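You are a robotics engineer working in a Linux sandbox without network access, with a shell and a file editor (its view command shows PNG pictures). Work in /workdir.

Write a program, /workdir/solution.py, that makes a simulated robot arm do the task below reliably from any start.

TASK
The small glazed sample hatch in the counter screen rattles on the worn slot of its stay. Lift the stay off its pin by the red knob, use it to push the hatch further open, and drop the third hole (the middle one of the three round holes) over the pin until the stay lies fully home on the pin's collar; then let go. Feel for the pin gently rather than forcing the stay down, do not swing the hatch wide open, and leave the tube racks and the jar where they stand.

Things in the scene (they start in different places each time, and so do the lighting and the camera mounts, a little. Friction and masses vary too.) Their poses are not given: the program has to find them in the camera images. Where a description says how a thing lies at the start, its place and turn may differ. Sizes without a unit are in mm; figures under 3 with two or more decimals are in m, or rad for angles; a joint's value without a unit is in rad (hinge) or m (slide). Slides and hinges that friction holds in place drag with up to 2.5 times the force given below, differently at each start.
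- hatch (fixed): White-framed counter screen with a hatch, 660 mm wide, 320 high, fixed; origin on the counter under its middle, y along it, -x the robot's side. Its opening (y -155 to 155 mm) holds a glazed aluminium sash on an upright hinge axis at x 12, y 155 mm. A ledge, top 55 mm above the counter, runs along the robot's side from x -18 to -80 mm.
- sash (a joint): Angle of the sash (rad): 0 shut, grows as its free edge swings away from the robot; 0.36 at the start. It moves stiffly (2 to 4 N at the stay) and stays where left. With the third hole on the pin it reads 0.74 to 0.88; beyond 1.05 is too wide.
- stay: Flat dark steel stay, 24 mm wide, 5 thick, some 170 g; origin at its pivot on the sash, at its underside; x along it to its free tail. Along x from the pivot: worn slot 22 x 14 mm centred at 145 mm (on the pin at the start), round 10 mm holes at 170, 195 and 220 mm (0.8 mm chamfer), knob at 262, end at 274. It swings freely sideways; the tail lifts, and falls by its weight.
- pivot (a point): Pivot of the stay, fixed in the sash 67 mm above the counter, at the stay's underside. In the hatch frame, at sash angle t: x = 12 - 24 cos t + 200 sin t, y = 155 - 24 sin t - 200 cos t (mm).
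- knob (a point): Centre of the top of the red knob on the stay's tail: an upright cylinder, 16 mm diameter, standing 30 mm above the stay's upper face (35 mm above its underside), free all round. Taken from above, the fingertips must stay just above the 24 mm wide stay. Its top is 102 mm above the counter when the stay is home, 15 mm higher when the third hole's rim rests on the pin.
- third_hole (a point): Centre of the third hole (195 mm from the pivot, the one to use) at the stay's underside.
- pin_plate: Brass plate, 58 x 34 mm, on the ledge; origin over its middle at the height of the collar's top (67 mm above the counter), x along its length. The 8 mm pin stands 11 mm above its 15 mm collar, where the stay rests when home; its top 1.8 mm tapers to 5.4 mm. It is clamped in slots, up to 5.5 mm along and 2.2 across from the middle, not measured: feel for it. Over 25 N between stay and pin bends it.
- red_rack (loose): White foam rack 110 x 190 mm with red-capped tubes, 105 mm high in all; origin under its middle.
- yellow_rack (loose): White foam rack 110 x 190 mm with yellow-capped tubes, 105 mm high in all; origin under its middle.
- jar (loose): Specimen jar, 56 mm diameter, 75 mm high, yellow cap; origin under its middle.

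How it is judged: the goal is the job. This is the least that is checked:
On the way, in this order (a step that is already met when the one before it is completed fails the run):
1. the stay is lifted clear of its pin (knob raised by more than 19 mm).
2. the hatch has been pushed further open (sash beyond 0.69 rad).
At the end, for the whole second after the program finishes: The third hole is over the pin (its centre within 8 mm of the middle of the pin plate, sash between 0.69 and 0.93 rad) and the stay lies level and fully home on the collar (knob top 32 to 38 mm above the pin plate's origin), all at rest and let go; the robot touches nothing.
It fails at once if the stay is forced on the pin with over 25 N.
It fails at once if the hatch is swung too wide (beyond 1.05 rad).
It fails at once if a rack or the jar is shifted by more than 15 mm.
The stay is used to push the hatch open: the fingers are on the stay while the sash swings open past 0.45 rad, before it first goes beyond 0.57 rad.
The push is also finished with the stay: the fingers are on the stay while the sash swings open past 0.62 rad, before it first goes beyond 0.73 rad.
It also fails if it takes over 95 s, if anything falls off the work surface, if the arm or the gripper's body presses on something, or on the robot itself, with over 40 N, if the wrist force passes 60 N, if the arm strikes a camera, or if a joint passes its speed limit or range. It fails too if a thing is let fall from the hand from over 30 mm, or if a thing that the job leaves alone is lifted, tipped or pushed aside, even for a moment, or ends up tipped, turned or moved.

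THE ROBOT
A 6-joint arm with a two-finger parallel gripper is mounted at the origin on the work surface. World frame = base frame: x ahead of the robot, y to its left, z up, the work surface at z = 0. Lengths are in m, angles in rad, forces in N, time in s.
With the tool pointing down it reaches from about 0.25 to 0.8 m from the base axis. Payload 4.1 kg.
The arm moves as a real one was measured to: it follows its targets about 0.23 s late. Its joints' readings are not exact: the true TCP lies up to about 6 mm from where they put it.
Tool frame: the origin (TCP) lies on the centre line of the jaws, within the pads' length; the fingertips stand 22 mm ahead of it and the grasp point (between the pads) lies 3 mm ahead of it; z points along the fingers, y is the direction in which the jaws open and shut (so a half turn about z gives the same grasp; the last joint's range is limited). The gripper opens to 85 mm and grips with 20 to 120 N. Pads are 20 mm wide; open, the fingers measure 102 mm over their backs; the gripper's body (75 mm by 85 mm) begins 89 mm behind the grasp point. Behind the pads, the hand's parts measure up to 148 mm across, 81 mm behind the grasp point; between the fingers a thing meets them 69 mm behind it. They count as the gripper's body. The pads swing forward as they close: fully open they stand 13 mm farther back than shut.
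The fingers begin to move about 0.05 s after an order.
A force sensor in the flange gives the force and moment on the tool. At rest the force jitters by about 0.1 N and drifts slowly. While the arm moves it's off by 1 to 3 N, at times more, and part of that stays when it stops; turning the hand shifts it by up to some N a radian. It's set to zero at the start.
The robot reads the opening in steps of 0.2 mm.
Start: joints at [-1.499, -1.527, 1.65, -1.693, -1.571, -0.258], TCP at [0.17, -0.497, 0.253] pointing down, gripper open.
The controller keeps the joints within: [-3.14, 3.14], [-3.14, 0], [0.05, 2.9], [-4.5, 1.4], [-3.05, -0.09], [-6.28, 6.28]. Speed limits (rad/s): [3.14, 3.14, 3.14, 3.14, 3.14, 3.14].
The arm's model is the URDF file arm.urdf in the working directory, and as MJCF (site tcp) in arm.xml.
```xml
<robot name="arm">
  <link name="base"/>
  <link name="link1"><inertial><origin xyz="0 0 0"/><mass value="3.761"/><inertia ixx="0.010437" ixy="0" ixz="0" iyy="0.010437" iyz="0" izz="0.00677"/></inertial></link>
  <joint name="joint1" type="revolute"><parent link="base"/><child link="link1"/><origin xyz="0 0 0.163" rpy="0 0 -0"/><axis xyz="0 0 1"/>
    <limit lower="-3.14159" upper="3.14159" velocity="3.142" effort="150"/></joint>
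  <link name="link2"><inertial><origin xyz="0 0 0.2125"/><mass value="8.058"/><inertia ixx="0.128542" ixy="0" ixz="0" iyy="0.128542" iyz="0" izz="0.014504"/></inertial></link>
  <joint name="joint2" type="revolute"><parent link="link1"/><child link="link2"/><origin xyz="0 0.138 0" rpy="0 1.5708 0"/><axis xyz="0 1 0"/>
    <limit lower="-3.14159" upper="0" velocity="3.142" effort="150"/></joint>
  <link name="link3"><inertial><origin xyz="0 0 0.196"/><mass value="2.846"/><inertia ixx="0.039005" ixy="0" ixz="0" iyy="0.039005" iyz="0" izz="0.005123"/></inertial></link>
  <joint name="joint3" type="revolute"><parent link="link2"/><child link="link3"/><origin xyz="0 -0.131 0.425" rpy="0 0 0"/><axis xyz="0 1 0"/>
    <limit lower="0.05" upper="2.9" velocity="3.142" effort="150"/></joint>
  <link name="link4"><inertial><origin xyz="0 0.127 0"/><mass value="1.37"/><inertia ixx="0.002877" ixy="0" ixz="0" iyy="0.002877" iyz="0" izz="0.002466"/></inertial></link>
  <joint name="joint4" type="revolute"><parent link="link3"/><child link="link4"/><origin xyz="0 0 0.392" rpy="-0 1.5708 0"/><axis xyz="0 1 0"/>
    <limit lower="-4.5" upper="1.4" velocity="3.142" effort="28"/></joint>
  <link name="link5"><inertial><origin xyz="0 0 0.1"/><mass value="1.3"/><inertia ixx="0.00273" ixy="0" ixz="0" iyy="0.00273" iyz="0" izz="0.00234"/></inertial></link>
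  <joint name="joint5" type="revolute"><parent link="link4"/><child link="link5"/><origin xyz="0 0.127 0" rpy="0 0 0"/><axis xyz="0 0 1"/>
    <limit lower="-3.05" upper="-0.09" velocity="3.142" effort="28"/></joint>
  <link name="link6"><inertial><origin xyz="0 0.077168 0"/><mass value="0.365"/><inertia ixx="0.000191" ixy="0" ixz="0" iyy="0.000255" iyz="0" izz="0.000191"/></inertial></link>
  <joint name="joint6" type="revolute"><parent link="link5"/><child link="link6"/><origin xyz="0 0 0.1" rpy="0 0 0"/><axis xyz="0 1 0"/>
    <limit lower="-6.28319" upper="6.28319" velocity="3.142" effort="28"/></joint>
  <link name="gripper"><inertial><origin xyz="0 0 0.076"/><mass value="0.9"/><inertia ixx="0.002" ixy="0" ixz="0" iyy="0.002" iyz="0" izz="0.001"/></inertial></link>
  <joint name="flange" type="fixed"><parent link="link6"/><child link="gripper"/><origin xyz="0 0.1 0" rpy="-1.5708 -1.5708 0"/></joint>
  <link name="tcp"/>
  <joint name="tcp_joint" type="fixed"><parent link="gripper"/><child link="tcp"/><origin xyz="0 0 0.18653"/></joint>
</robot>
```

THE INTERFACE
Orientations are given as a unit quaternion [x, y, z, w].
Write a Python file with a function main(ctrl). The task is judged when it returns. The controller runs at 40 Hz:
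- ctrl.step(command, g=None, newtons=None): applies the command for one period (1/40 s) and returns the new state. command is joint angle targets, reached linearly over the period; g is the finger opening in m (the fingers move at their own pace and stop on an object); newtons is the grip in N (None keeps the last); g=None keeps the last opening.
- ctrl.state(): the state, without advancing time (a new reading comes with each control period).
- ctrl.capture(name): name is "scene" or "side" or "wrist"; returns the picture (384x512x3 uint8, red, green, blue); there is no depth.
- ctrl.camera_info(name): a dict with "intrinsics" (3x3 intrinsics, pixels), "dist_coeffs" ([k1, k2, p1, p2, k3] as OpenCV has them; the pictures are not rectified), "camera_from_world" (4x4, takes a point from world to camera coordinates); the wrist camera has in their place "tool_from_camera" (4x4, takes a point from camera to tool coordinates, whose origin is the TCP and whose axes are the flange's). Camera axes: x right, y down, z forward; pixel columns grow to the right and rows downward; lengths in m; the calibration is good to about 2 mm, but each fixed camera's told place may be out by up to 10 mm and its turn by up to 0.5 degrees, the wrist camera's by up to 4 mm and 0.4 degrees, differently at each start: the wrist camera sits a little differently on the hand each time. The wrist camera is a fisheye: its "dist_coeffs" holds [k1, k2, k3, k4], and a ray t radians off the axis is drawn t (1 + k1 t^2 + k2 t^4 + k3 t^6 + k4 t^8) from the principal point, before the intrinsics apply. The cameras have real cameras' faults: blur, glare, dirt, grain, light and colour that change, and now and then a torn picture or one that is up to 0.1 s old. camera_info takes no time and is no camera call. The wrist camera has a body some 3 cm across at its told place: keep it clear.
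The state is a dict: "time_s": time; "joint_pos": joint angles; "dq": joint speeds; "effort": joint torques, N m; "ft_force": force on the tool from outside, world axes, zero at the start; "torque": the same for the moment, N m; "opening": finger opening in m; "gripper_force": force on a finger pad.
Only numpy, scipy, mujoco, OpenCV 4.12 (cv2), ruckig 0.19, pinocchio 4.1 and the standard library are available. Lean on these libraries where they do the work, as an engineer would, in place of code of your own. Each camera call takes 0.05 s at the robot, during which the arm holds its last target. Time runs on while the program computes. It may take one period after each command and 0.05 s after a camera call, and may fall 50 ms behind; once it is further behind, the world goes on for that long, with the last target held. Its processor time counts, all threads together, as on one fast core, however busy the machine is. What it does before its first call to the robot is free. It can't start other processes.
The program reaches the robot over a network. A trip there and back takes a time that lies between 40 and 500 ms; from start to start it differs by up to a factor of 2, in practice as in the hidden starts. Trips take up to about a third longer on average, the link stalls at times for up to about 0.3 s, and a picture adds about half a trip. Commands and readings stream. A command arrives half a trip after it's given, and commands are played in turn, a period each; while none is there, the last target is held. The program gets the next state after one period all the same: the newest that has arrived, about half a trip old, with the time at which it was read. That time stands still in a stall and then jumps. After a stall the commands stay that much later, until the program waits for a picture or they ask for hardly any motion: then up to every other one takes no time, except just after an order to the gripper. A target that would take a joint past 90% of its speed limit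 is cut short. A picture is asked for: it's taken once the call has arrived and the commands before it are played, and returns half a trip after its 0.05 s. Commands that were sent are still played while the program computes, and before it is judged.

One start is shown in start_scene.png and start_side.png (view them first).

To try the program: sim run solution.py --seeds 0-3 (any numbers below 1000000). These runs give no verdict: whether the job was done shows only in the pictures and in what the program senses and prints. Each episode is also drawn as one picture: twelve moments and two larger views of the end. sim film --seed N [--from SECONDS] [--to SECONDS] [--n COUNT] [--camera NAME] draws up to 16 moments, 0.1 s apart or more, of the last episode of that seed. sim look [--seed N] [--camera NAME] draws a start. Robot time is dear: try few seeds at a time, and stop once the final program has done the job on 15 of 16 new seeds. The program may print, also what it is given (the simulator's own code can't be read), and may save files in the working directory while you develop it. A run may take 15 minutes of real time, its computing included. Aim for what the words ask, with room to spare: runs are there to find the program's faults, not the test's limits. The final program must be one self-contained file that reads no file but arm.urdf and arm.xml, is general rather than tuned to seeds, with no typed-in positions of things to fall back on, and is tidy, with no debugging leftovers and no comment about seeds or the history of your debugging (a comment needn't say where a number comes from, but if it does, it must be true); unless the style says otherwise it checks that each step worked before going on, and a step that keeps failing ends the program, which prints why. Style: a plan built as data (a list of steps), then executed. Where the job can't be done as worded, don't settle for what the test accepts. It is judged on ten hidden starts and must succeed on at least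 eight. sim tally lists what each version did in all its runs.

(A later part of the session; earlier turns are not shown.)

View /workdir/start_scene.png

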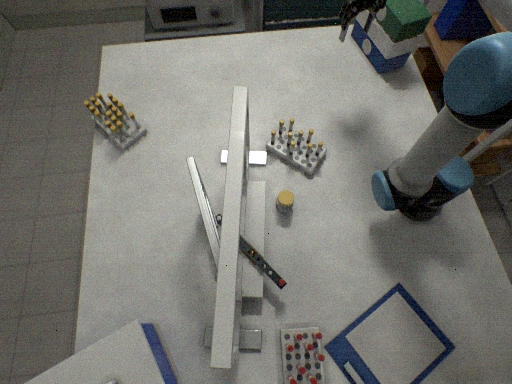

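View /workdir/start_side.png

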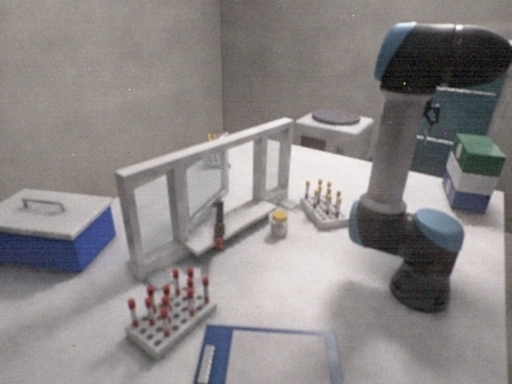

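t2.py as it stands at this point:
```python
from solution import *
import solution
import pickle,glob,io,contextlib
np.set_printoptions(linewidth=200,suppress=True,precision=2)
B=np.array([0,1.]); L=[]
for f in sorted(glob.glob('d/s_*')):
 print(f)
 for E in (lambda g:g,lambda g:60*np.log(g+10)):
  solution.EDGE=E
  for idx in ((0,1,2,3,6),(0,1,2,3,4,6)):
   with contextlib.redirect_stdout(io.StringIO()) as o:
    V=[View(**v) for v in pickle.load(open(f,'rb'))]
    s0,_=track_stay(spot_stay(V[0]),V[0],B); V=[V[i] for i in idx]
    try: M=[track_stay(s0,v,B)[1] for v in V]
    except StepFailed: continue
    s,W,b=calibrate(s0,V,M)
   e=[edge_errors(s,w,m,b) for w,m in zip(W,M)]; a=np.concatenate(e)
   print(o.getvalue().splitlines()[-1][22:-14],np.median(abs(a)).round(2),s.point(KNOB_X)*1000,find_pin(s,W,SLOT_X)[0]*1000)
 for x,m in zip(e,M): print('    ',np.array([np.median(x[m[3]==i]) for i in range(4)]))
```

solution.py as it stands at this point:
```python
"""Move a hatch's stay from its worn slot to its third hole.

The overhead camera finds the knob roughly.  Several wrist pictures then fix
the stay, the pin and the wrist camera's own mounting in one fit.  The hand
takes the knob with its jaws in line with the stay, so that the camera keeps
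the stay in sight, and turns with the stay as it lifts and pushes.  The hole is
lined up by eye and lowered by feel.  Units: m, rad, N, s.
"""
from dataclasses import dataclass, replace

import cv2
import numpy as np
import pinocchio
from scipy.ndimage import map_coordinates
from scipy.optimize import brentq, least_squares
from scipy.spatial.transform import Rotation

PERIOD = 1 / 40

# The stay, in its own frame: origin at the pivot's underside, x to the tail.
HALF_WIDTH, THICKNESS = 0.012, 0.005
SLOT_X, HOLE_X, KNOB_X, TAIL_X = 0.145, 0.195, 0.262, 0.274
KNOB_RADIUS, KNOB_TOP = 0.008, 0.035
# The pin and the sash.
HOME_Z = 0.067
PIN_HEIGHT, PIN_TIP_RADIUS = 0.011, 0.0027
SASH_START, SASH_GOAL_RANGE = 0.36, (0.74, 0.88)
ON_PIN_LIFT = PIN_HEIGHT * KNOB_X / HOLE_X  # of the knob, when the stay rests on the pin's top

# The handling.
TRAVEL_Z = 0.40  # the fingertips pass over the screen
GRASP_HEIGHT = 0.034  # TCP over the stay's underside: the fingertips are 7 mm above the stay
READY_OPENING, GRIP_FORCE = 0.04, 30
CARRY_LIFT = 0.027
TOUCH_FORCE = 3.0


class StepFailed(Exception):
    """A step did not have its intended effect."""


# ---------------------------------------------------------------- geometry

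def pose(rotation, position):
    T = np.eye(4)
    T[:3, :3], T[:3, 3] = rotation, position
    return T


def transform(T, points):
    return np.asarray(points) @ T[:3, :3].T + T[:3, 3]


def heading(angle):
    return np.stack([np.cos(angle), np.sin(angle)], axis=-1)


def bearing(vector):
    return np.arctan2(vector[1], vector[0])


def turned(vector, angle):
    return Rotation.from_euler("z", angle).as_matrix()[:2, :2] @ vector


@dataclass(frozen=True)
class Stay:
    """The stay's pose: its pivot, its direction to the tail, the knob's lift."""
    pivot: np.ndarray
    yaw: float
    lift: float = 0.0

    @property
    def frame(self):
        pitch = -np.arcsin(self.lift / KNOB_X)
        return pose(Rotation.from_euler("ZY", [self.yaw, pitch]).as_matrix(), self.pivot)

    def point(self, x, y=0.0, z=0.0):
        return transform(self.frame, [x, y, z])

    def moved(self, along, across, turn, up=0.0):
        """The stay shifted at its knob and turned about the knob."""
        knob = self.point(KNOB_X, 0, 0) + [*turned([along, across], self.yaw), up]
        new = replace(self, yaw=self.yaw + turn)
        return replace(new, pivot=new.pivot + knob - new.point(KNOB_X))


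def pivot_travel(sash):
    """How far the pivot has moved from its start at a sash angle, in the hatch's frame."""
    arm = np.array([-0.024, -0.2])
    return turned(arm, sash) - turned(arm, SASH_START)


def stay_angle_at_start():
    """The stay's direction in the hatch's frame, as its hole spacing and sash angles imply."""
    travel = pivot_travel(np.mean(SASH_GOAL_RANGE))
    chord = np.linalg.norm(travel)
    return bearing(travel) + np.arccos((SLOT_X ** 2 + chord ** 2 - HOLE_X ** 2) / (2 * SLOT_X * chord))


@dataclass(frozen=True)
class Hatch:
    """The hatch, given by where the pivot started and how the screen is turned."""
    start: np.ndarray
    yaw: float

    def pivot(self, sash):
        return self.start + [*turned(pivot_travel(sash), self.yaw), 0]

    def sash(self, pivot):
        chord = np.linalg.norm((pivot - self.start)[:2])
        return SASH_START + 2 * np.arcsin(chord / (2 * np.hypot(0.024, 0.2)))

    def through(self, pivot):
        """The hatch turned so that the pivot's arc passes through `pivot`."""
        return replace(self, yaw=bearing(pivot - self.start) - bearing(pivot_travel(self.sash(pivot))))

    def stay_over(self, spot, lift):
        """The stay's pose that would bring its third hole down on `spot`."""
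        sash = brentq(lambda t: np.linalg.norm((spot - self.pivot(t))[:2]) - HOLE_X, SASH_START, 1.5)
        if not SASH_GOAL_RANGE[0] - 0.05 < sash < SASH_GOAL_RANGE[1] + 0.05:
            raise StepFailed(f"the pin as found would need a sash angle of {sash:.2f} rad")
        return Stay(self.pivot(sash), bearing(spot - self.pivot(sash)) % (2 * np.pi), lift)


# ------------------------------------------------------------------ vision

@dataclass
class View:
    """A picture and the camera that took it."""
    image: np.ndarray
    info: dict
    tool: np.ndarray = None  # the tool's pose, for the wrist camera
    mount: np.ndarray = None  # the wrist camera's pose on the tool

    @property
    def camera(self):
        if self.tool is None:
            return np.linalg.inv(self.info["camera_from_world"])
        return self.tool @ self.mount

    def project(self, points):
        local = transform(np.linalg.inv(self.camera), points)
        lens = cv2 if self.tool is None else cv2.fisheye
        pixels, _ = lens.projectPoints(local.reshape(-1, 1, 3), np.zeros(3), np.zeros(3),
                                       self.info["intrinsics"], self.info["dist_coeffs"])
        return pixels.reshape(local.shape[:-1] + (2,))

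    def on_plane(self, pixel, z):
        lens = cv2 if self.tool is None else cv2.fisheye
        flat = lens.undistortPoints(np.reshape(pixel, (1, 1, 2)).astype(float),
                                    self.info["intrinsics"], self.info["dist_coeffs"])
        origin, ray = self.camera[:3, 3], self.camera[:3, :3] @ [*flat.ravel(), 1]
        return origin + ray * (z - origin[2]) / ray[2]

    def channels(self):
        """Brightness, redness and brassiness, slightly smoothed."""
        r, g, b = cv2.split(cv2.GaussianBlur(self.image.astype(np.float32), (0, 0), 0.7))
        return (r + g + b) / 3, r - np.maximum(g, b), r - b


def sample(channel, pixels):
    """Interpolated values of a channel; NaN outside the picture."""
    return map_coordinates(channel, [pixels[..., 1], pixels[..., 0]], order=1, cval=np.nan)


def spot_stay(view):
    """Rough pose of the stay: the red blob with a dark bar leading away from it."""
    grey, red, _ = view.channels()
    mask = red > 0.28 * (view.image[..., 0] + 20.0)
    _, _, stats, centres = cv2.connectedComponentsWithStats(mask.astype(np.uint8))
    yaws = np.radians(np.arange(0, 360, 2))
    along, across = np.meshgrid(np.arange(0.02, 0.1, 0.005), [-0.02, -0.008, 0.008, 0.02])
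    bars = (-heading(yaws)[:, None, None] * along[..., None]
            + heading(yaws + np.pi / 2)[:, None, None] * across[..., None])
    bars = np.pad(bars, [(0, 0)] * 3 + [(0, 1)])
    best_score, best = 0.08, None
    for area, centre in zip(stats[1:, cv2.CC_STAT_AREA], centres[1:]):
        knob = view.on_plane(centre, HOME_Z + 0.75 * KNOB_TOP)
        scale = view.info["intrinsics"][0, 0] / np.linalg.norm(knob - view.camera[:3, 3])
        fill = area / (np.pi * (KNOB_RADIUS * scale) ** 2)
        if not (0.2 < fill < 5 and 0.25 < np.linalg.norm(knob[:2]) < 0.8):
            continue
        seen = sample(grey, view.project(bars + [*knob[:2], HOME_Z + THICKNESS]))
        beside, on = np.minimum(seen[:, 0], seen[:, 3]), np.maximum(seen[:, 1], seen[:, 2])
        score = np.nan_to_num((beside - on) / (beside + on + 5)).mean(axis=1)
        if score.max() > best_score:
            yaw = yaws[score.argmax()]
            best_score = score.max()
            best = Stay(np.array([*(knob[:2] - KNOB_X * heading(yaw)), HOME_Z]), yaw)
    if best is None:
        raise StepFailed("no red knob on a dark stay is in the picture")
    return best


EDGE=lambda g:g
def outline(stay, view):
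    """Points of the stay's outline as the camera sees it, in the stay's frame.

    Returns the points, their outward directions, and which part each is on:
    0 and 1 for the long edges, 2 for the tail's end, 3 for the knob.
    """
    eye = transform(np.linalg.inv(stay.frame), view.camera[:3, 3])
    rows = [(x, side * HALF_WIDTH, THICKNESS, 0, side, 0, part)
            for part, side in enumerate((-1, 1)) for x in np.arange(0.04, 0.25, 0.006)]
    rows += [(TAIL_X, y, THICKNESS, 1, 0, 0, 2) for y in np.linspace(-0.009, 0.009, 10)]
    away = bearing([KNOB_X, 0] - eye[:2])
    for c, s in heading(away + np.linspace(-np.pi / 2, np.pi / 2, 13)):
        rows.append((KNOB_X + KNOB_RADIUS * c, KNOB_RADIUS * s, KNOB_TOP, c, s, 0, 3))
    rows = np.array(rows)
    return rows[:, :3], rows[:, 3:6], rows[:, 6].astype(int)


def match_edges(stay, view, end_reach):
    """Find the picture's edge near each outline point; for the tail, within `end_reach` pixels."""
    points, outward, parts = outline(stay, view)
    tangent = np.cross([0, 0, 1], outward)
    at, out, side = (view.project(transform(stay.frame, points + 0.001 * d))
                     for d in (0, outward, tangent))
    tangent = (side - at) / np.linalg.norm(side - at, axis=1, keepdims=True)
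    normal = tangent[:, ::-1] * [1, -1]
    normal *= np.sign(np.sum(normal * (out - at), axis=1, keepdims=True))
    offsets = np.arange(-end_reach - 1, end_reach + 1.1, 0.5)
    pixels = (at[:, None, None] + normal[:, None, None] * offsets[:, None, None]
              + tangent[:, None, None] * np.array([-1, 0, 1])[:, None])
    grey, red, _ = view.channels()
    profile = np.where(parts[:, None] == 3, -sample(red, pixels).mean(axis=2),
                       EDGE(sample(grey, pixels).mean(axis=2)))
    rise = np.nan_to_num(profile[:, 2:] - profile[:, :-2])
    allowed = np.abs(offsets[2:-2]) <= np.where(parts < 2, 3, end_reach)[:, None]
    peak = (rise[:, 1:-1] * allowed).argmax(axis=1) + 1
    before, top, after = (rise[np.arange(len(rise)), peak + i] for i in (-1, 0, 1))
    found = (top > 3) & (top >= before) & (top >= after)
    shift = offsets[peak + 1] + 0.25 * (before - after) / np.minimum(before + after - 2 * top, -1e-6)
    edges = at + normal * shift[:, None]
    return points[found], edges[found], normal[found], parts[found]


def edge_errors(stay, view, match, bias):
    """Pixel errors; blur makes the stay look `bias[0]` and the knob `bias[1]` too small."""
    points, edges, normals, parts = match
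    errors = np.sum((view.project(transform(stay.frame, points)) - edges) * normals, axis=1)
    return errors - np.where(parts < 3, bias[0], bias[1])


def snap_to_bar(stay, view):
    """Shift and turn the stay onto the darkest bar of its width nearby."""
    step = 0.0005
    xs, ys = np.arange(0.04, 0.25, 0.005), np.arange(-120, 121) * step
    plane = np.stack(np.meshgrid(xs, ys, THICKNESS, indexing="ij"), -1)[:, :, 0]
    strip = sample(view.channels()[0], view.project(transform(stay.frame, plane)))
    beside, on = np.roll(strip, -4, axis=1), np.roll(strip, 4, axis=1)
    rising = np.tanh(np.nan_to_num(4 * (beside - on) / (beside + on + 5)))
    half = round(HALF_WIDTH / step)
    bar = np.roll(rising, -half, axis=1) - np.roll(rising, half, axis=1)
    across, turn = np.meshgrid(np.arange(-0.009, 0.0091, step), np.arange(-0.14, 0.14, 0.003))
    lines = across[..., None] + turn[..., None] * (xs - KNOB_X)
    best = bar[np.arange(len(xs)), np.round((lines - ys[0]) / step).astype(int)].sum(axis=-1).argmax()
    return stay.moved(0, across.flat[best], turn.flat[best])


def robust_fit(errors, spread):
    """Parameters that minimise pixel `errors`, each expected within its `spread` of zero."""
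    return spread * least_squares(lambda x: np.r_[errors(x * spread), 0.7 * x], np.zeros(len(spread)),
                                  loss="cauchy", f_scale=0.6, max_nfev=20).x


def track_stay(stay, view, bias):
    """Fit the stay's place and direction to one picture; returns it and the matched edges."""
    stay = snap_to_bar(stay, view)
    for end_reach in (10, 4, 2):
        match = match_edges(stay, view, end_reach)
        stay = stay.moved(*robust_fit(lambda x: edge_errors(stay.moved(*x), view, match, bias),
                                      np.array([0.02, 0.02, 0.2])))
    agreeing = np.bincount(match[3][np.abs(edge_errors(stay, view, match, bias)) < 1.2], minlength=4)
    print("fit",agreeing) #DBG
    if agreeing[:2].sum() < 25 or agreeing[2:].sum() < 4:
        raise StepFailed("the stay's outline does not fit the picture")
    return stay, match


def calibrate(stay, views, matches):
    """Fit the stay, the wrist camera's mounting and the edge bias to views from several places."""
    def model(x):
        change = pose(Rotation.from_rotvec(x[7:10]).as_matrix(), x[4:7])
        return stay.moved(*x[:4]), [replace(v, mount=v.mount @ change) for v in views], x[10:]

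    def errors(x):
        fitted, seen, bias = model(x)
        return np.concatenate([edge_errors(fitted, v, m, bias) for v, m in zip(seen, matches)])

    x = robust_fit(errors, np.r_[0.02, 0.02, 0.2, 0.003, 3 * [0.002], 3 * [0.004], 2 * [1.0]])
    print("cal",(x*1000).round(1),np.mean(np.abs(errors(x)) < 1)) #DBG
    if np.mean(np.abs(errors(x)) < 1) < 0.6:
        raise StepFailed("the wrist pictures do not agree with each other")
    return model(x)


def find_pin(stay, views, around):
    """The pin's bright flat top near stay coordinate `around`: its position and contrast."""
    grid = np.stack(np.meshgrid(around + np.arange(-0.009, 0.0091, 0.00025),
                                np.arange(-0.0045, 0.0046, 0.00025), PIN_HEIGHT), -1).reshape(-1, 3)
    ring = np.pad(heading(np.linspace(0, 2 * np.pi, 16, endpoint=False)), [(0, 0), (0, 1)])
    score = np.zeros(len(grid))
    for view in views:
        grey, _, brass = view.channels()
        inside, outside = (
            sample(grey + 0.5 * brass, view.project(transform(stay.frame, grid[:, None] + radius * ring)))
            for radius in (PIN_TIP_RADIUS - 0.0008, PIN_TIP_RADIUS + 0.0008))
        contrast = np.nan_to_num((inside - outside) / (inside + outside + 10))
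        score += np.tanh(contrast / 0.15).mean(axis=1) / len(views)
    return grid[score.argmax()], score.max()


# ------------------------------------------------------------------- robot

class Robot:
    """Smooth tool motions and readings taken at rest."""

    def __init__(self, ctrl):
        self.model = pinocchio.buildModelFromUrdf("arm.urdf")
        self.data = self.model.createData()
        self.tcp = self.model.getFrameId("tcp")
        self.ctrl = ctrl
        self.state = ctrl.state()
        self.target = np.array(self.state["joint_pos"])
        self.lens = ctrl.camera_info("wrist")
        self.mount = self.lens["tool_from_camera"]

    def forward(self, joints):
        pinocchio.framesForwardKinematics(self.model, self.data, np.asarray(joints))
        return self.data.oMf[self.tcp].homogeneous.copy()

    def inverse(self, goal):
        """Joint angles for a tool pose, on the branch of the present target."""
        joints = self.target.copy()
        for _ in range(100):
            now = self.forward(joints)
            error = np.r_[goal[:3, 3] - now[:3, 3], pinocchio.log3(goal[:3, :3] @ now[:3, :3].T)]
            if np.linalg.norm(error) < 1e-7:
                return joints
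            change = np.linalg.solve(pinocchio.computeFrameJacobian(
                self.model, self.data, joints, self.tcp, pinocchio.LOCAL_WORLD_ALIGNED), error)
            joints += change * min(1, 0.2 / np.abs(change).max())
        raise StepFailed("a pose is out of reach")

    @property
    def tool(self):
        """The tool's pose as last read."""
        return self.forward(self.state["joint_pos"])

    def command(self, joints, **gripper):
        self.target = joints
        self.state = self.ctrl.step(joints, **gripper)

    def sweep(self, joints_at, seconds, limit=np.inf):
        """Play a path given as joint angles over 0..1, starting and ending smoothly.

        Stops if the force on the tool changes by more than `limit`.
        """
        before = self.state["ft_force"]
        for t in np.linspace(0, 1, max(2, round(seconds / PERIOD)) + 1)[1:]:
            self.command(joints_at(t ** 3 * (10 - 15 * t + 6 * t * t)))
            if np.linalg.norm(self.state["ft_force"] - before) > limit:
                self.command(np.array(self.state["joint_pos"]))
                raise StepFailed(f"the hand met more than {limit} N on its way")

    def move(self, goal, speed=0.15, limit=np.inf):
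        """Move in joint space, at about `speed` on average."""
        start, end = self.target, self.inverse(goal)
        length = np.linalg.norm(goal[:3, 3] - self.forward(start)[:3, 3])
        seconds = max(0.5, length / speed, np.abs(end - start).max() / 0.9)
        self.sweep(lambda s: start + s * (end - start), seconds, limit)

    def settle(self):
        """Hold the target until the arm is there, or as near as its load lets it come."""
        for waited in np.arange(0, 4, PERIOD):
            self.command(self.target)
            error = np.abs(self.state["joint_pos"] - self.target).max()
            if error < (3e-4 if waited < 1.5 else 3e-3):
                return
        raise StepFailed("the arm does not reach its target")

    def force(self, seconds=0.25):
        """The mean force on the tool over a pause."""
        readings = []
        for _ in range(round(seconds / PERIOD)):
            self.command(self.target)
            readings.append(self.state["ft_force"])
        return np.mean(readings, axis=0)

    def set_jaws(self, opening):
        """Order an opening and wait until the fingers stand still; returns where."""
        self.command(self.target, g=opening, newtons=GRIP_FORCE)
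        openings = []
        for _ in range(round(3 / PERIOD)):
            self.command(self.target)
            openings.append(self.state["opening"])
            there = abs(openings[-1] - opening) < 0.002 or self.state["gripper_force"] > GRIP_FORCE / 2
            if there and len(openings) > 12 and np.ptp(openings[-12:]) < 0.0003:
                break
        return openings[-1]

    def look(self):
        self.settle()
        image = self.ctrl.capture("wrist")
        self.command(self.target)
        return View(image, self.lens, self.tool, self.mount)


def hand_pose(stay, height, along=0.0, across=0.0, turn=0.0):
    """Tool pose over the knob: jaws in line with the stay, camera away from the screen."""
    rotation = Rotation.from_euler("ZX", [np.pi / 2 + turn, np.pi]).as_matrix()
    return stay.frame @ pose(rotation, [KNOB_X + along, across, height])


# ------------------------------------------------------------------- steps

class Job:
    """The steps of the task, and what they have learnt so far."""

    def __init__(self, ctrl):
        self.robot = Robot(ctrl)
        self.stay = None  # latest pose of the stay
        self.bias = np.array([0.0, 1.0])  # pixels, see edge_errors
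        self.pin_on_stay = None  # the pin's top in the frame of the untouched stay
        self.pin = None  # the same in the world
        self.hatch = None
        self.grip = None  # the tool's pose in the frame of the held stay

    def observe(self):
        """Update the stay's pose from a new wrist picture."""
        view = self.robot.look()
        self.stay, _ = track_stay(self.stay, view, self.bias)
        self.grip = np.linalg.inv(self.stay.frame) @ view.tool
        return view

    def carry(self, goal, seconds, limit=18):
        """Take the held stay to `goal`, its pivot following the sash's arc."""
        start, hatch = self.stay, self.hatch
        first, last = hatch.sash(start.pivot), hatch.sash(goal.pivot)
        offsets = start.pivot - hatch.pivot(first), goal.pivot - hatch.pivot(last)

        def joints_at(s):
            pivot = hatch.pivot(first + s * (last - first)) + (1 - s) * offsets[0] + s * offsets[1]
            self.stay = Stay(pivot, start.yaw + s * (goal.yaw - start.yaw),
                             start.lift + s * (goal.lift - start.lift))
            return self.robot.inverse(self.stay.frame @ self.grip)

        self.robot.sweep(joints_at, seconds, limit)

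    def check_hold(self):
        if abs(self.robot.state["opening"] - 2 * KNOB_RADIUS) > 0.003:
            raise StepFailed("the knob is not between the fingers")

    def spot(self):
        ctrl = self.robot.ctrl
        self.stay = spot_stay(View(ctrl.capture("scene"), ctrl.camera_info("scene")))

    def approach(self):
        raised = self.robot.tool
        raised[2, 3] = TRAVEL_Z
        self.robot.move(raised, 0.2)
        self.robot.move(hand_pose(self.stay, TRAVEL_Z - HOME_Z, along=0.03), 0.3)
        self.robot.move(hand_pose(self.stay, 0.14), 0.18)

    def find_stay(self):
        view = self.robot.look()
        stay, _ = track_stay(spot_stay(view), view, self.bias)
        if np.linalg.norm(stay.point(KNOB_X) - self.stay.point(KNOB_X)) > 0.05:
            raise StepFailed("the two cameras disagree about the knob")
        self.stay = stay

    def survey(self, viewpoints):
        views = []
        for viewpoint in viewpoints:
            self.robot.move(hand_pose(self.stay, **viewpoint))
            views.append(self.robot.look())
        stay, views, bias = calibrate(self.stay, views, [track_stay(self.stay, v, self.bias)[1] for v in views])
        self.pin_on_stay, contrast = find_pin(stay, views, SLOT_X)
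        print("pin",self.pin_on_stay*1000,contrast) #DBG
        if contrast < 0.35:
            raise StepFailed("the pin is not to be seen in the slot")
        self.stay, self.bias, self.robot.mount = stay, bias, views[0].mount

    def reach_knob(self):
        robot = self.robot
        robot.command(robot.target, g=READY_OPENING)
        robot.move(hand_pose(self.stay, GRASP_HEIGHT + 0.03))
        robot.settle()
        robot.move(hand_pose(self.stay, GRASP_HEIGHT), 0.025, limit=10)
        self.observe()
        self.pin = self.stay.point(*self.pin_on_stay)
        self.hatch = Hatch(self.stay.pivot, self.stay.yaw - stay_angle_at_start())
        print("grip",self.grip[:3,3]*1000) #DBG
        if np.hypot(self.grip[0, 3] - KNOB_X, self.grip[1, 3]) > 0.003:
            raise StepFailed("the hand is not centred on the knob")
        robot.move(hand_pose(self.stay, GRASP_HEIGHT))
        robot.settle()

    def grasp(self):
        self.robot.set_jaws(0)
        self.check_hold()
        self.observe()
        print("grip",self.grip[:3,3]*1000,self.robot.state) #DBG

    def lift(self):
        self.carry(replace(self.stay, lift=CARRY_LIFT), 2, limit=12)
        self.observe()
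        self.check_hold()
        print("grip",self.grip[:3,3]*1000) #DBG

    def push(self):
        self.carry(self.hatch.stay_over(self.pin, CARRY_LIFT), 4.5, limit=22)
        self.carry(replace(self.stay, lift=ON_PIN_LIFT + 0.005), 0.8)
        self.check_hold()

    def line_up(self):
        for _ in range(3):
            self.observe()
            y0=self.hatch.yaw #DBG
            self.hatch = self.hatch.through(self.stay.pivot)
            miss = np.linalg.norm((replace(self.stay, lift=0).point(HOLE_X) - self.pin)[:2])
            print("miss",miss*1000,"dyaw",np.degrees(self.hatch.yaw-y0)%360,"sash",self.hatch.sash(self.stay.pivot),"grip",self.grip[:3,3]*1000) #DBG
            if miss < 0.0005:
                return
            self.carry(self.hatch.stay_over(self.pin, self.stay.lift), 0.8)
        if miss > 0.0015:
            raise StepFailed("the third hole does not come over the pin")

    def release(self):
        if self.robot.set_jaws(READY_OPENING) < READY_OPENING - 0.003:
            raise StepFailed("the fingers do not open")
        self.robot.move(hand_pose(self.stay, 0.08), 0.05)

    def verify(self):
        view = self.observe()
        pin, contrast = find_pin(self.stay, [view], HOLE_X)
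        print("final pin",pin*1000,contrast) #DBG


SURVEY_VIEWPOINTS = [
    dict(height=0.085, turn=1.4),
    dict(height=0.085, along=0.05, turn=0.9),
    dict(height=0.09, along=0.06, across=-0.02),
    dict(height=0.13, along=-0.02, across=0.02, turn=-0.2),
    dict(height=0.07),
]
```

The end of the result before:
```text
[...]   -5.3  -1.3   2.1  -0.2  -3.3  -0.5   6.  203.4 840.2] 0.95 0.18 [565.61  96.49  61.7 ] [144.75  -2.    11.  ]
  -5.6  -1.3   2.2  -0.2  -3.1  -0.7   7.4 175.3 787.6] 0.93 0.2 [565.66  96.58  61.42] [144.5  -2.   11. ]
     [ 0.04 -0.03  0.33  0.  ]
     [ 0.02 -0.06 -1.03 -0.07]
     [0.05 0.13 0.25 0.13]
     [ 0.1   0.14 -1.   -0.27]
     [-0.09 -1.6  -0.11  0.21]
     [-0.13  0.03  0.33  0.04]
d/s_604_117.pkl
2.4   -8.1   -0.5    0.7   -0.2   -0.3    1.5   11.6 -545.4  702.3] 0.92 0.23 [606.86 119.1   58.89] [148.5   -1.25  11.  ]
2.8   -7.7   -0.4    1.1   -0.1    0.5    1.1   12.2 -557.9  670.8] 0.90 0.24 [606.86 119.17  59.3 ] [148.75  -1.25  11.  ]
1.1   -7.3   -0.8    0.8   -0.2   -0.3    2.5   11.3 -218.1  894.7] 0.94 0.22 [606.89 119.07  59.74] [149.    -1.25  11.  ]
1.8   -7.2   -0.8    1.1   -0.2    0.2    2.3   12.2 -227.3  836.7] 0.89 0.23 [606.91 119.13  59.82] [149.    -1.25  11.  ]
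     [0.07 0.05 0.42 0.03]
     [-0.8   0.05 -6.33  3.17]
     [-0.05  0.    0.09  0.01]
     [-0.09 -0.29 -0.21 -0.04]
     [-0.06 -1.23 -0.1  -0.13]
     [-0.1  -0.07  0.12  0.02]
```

```bash
cd /workdir; python3 - <<'E'
s=open('solution.py').read()
s=s.replace("EDGE=lambda g:g\n","").replace("EDGE(sample(grey, pixels).mean(axis=2)))","60 * np.log(10 + sample(grey, pixels).mean(axis=2)))")
s=s.replace('''    rows += [(TAIL_X, y, THICKNESS, 1, 0, 0, 2) for y in np.linspace(-0.009, 0.009, 10)]
''','''    for y in np.linspace(-0.010, 0.010, 11):
        end = np.array([TAIL_X, y, THICKNESS])
        sight = end + np.outer(np.linspace(0, KNOB_TOP - THICKNESS, 8), (eye - end) / (eye - end)[2])
        if np.hypot(sight[:, 0] - KNOB_X, sight[:, 1]).min() > KNOB_RADIUS + 0.0015:
            rows.append((*end, 1, 0, 0, 2))
''')
s=s.replace("3 * [0.004], 2","0.004, 0.004, 0.01, 2")
s=s.replace("dict(height=0.085, turn=1.4),","dict(height=0.085, along=0.015, turn=1.4),")
open('solution.py','w').write(s)
E
sed -i 's/(lambda g:g,lambda/(0,) or (lambda/' t2.py; python3 t2.py 2>&1 | grep -v '^    '; cat solution.py harness.py e1.py > p3.py; sim run p3.py --seeds 8
```

```text
d/s_462_-52.pkl
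  -2.    0.    0.1  -0.6  -0.1  -1.   10.3 222.9 969.1] 0.97 0.18 [462.35 -53.17  65.03] [145.    -1.75  11.  ]
0.8   -1.5    0.3    0.5   -0.4    0.5   -2.5   10.8  240.  1033.1] 0.96 0.17 [462.36 -53.1   65.49] [145.25  -2.    11.  ]
d/s_515_31.pkl
0.4   -0.6   -1.    -0.6   -0.4   -0.8   -1.     9.7   65.1 1195.4] 0.99 0.14 [515.91  30.32  66.42] [147.5  -0.5  11. ]
1.5   -0.6   -1.    -0.4   -0.4   -0.7   -1.3   11.    87.6 1170. ] 0.97 0.16 [515.94  30.41  66.44] [147.5  -0.5  11. ]
d/s_535_68.pkl
  -2.6   1.5  -0.1  -0.7   0.6  -4.2  14.  154.5 959.4] 0.91 0.18 [535.63  68.43  64.37] [139.75   1.    11.  ]
  -2.8   1.7  -0.1  -0.7   0.4  -4.8  14.9  93.7 874.7] 0.88 0.21 [535.64  68.43  64.2 ] [139.75   1.    11.  ]
d/s_561_94.pkl
  -5.6  -1.4   2.   -0.2  -3.6  -0.2   6.4 193.3 790.7] 0.95 0.19 [565.68  96.51  61.42] [144.75  -2.25  11.  ]
  -5.8  -1.4   2.2  -0.2  -3.3  -0.4   7.6 167.7 762.9] 0.93 0.2 [565.73  96.59  61.25] [144.5  -2.   11. ]
d/s_604_117.pkl
1.2   -7.2   -0.8    0.8   -0.2   -0.3    2.5   11.5 -211.3  902.6] 0.95 0.22 [606.82 119.04  59.85] [149.    -1.25  11.  ]
2.    -7.1   -0.8    1.1   -0.2    0.2    2.4   12.5 -220.6  847. ] 0.90 0.23 [606.83 119.09  59.94] [149.    -1.25  11.  ]
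seed 8: ran (80.66 s, 0.38 s of it while the program computed)
  peaks (forces smoothed over 0.04 s; joint_speed as a share of its limit): {'wrist_N': 11.09, 'joint_speed': 0.51}
  printed:
    spot 0.0
    approach 4.825
    fit [25 35 11 13]
    find_stay 6.2083
    fit [11 21  2 13]
    fit [25 24 11 13]
    fit [27 26 11 13]
    fit [24 35 11 13]
    fit [33 33 11 13]
    cal [   0.5    0.1   -6.7   -3.7    1.    -0.7   -0.9    0.5   -0.8    7.1 -459.2  621.9] 0.9761273209549072
    pin [144.75  -0.25  11.  ] 0.7988328039646149
    survey 17.1083
    fit [26 28 11 13]
    grip [262.253   0.317  33.983]
    reach_knob 21.8
    fit [26 28  3  8]
    grip [262.307  -0.2    34.074] {'time_s': 24.4333, 'joint_pos': array([-0.121, -1.532,  2.078, -2.117, -1.571,  2.102]), 'dq': array([-0.   ,  0.001,  0.001,  0.   ,  0.   ,  0.001]), 'effort': array([ -0.691, -20.489, -20.146,  -3.079,  -0.273,   0.015]), 'ft_force': array([-4.473,  3.99 ,  3.782]), 'torque': array([0.363, 0.859, 0.042]), 'gripper_force': 33.66572395898402, 'opening': 0.013485}
    grasp 24.4333
    fit [28 23  3  8]
    grip [262.328  -0.215  33.961]
    lift 27.5167
    push 32.8083
    fit [27 23  8  7]
    miss 2.0417244765846685 dyaw 1.2755002785570713 sash 0.8077014586845772 grip [260.869   0.174  33.775]
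    fit [27 21  8  6]
    miss 0.7530775077744711 dyaw 0.07457840973683945 sash 0.821038686513075 grip [260.74   -0.104  33.517]
    fit [25 27  8  6]
    miss 0.7684094088484156 dyaw 0.21562689543446306 sash 0.8252492236850997 grip [260.749  -0.929  33.279]
    line_up 41.0667
    (0.005, 0) 0.015349999999999954 45.575
    (0.002, 0) 0.010524999999999816 54.9333
    (0, 0.002) 0.013949999999999914 60.8667
    (0, 0) 0.00044999999999974325 76.375
    fit [33 35 11 13]
    final pin [195.75  -0.5   11.  ] 0.9433283805847168
    d/e_236_1535.pkl
seed 8 drawn, picture: /workdir/pics/film_10_8.png
1 run
```

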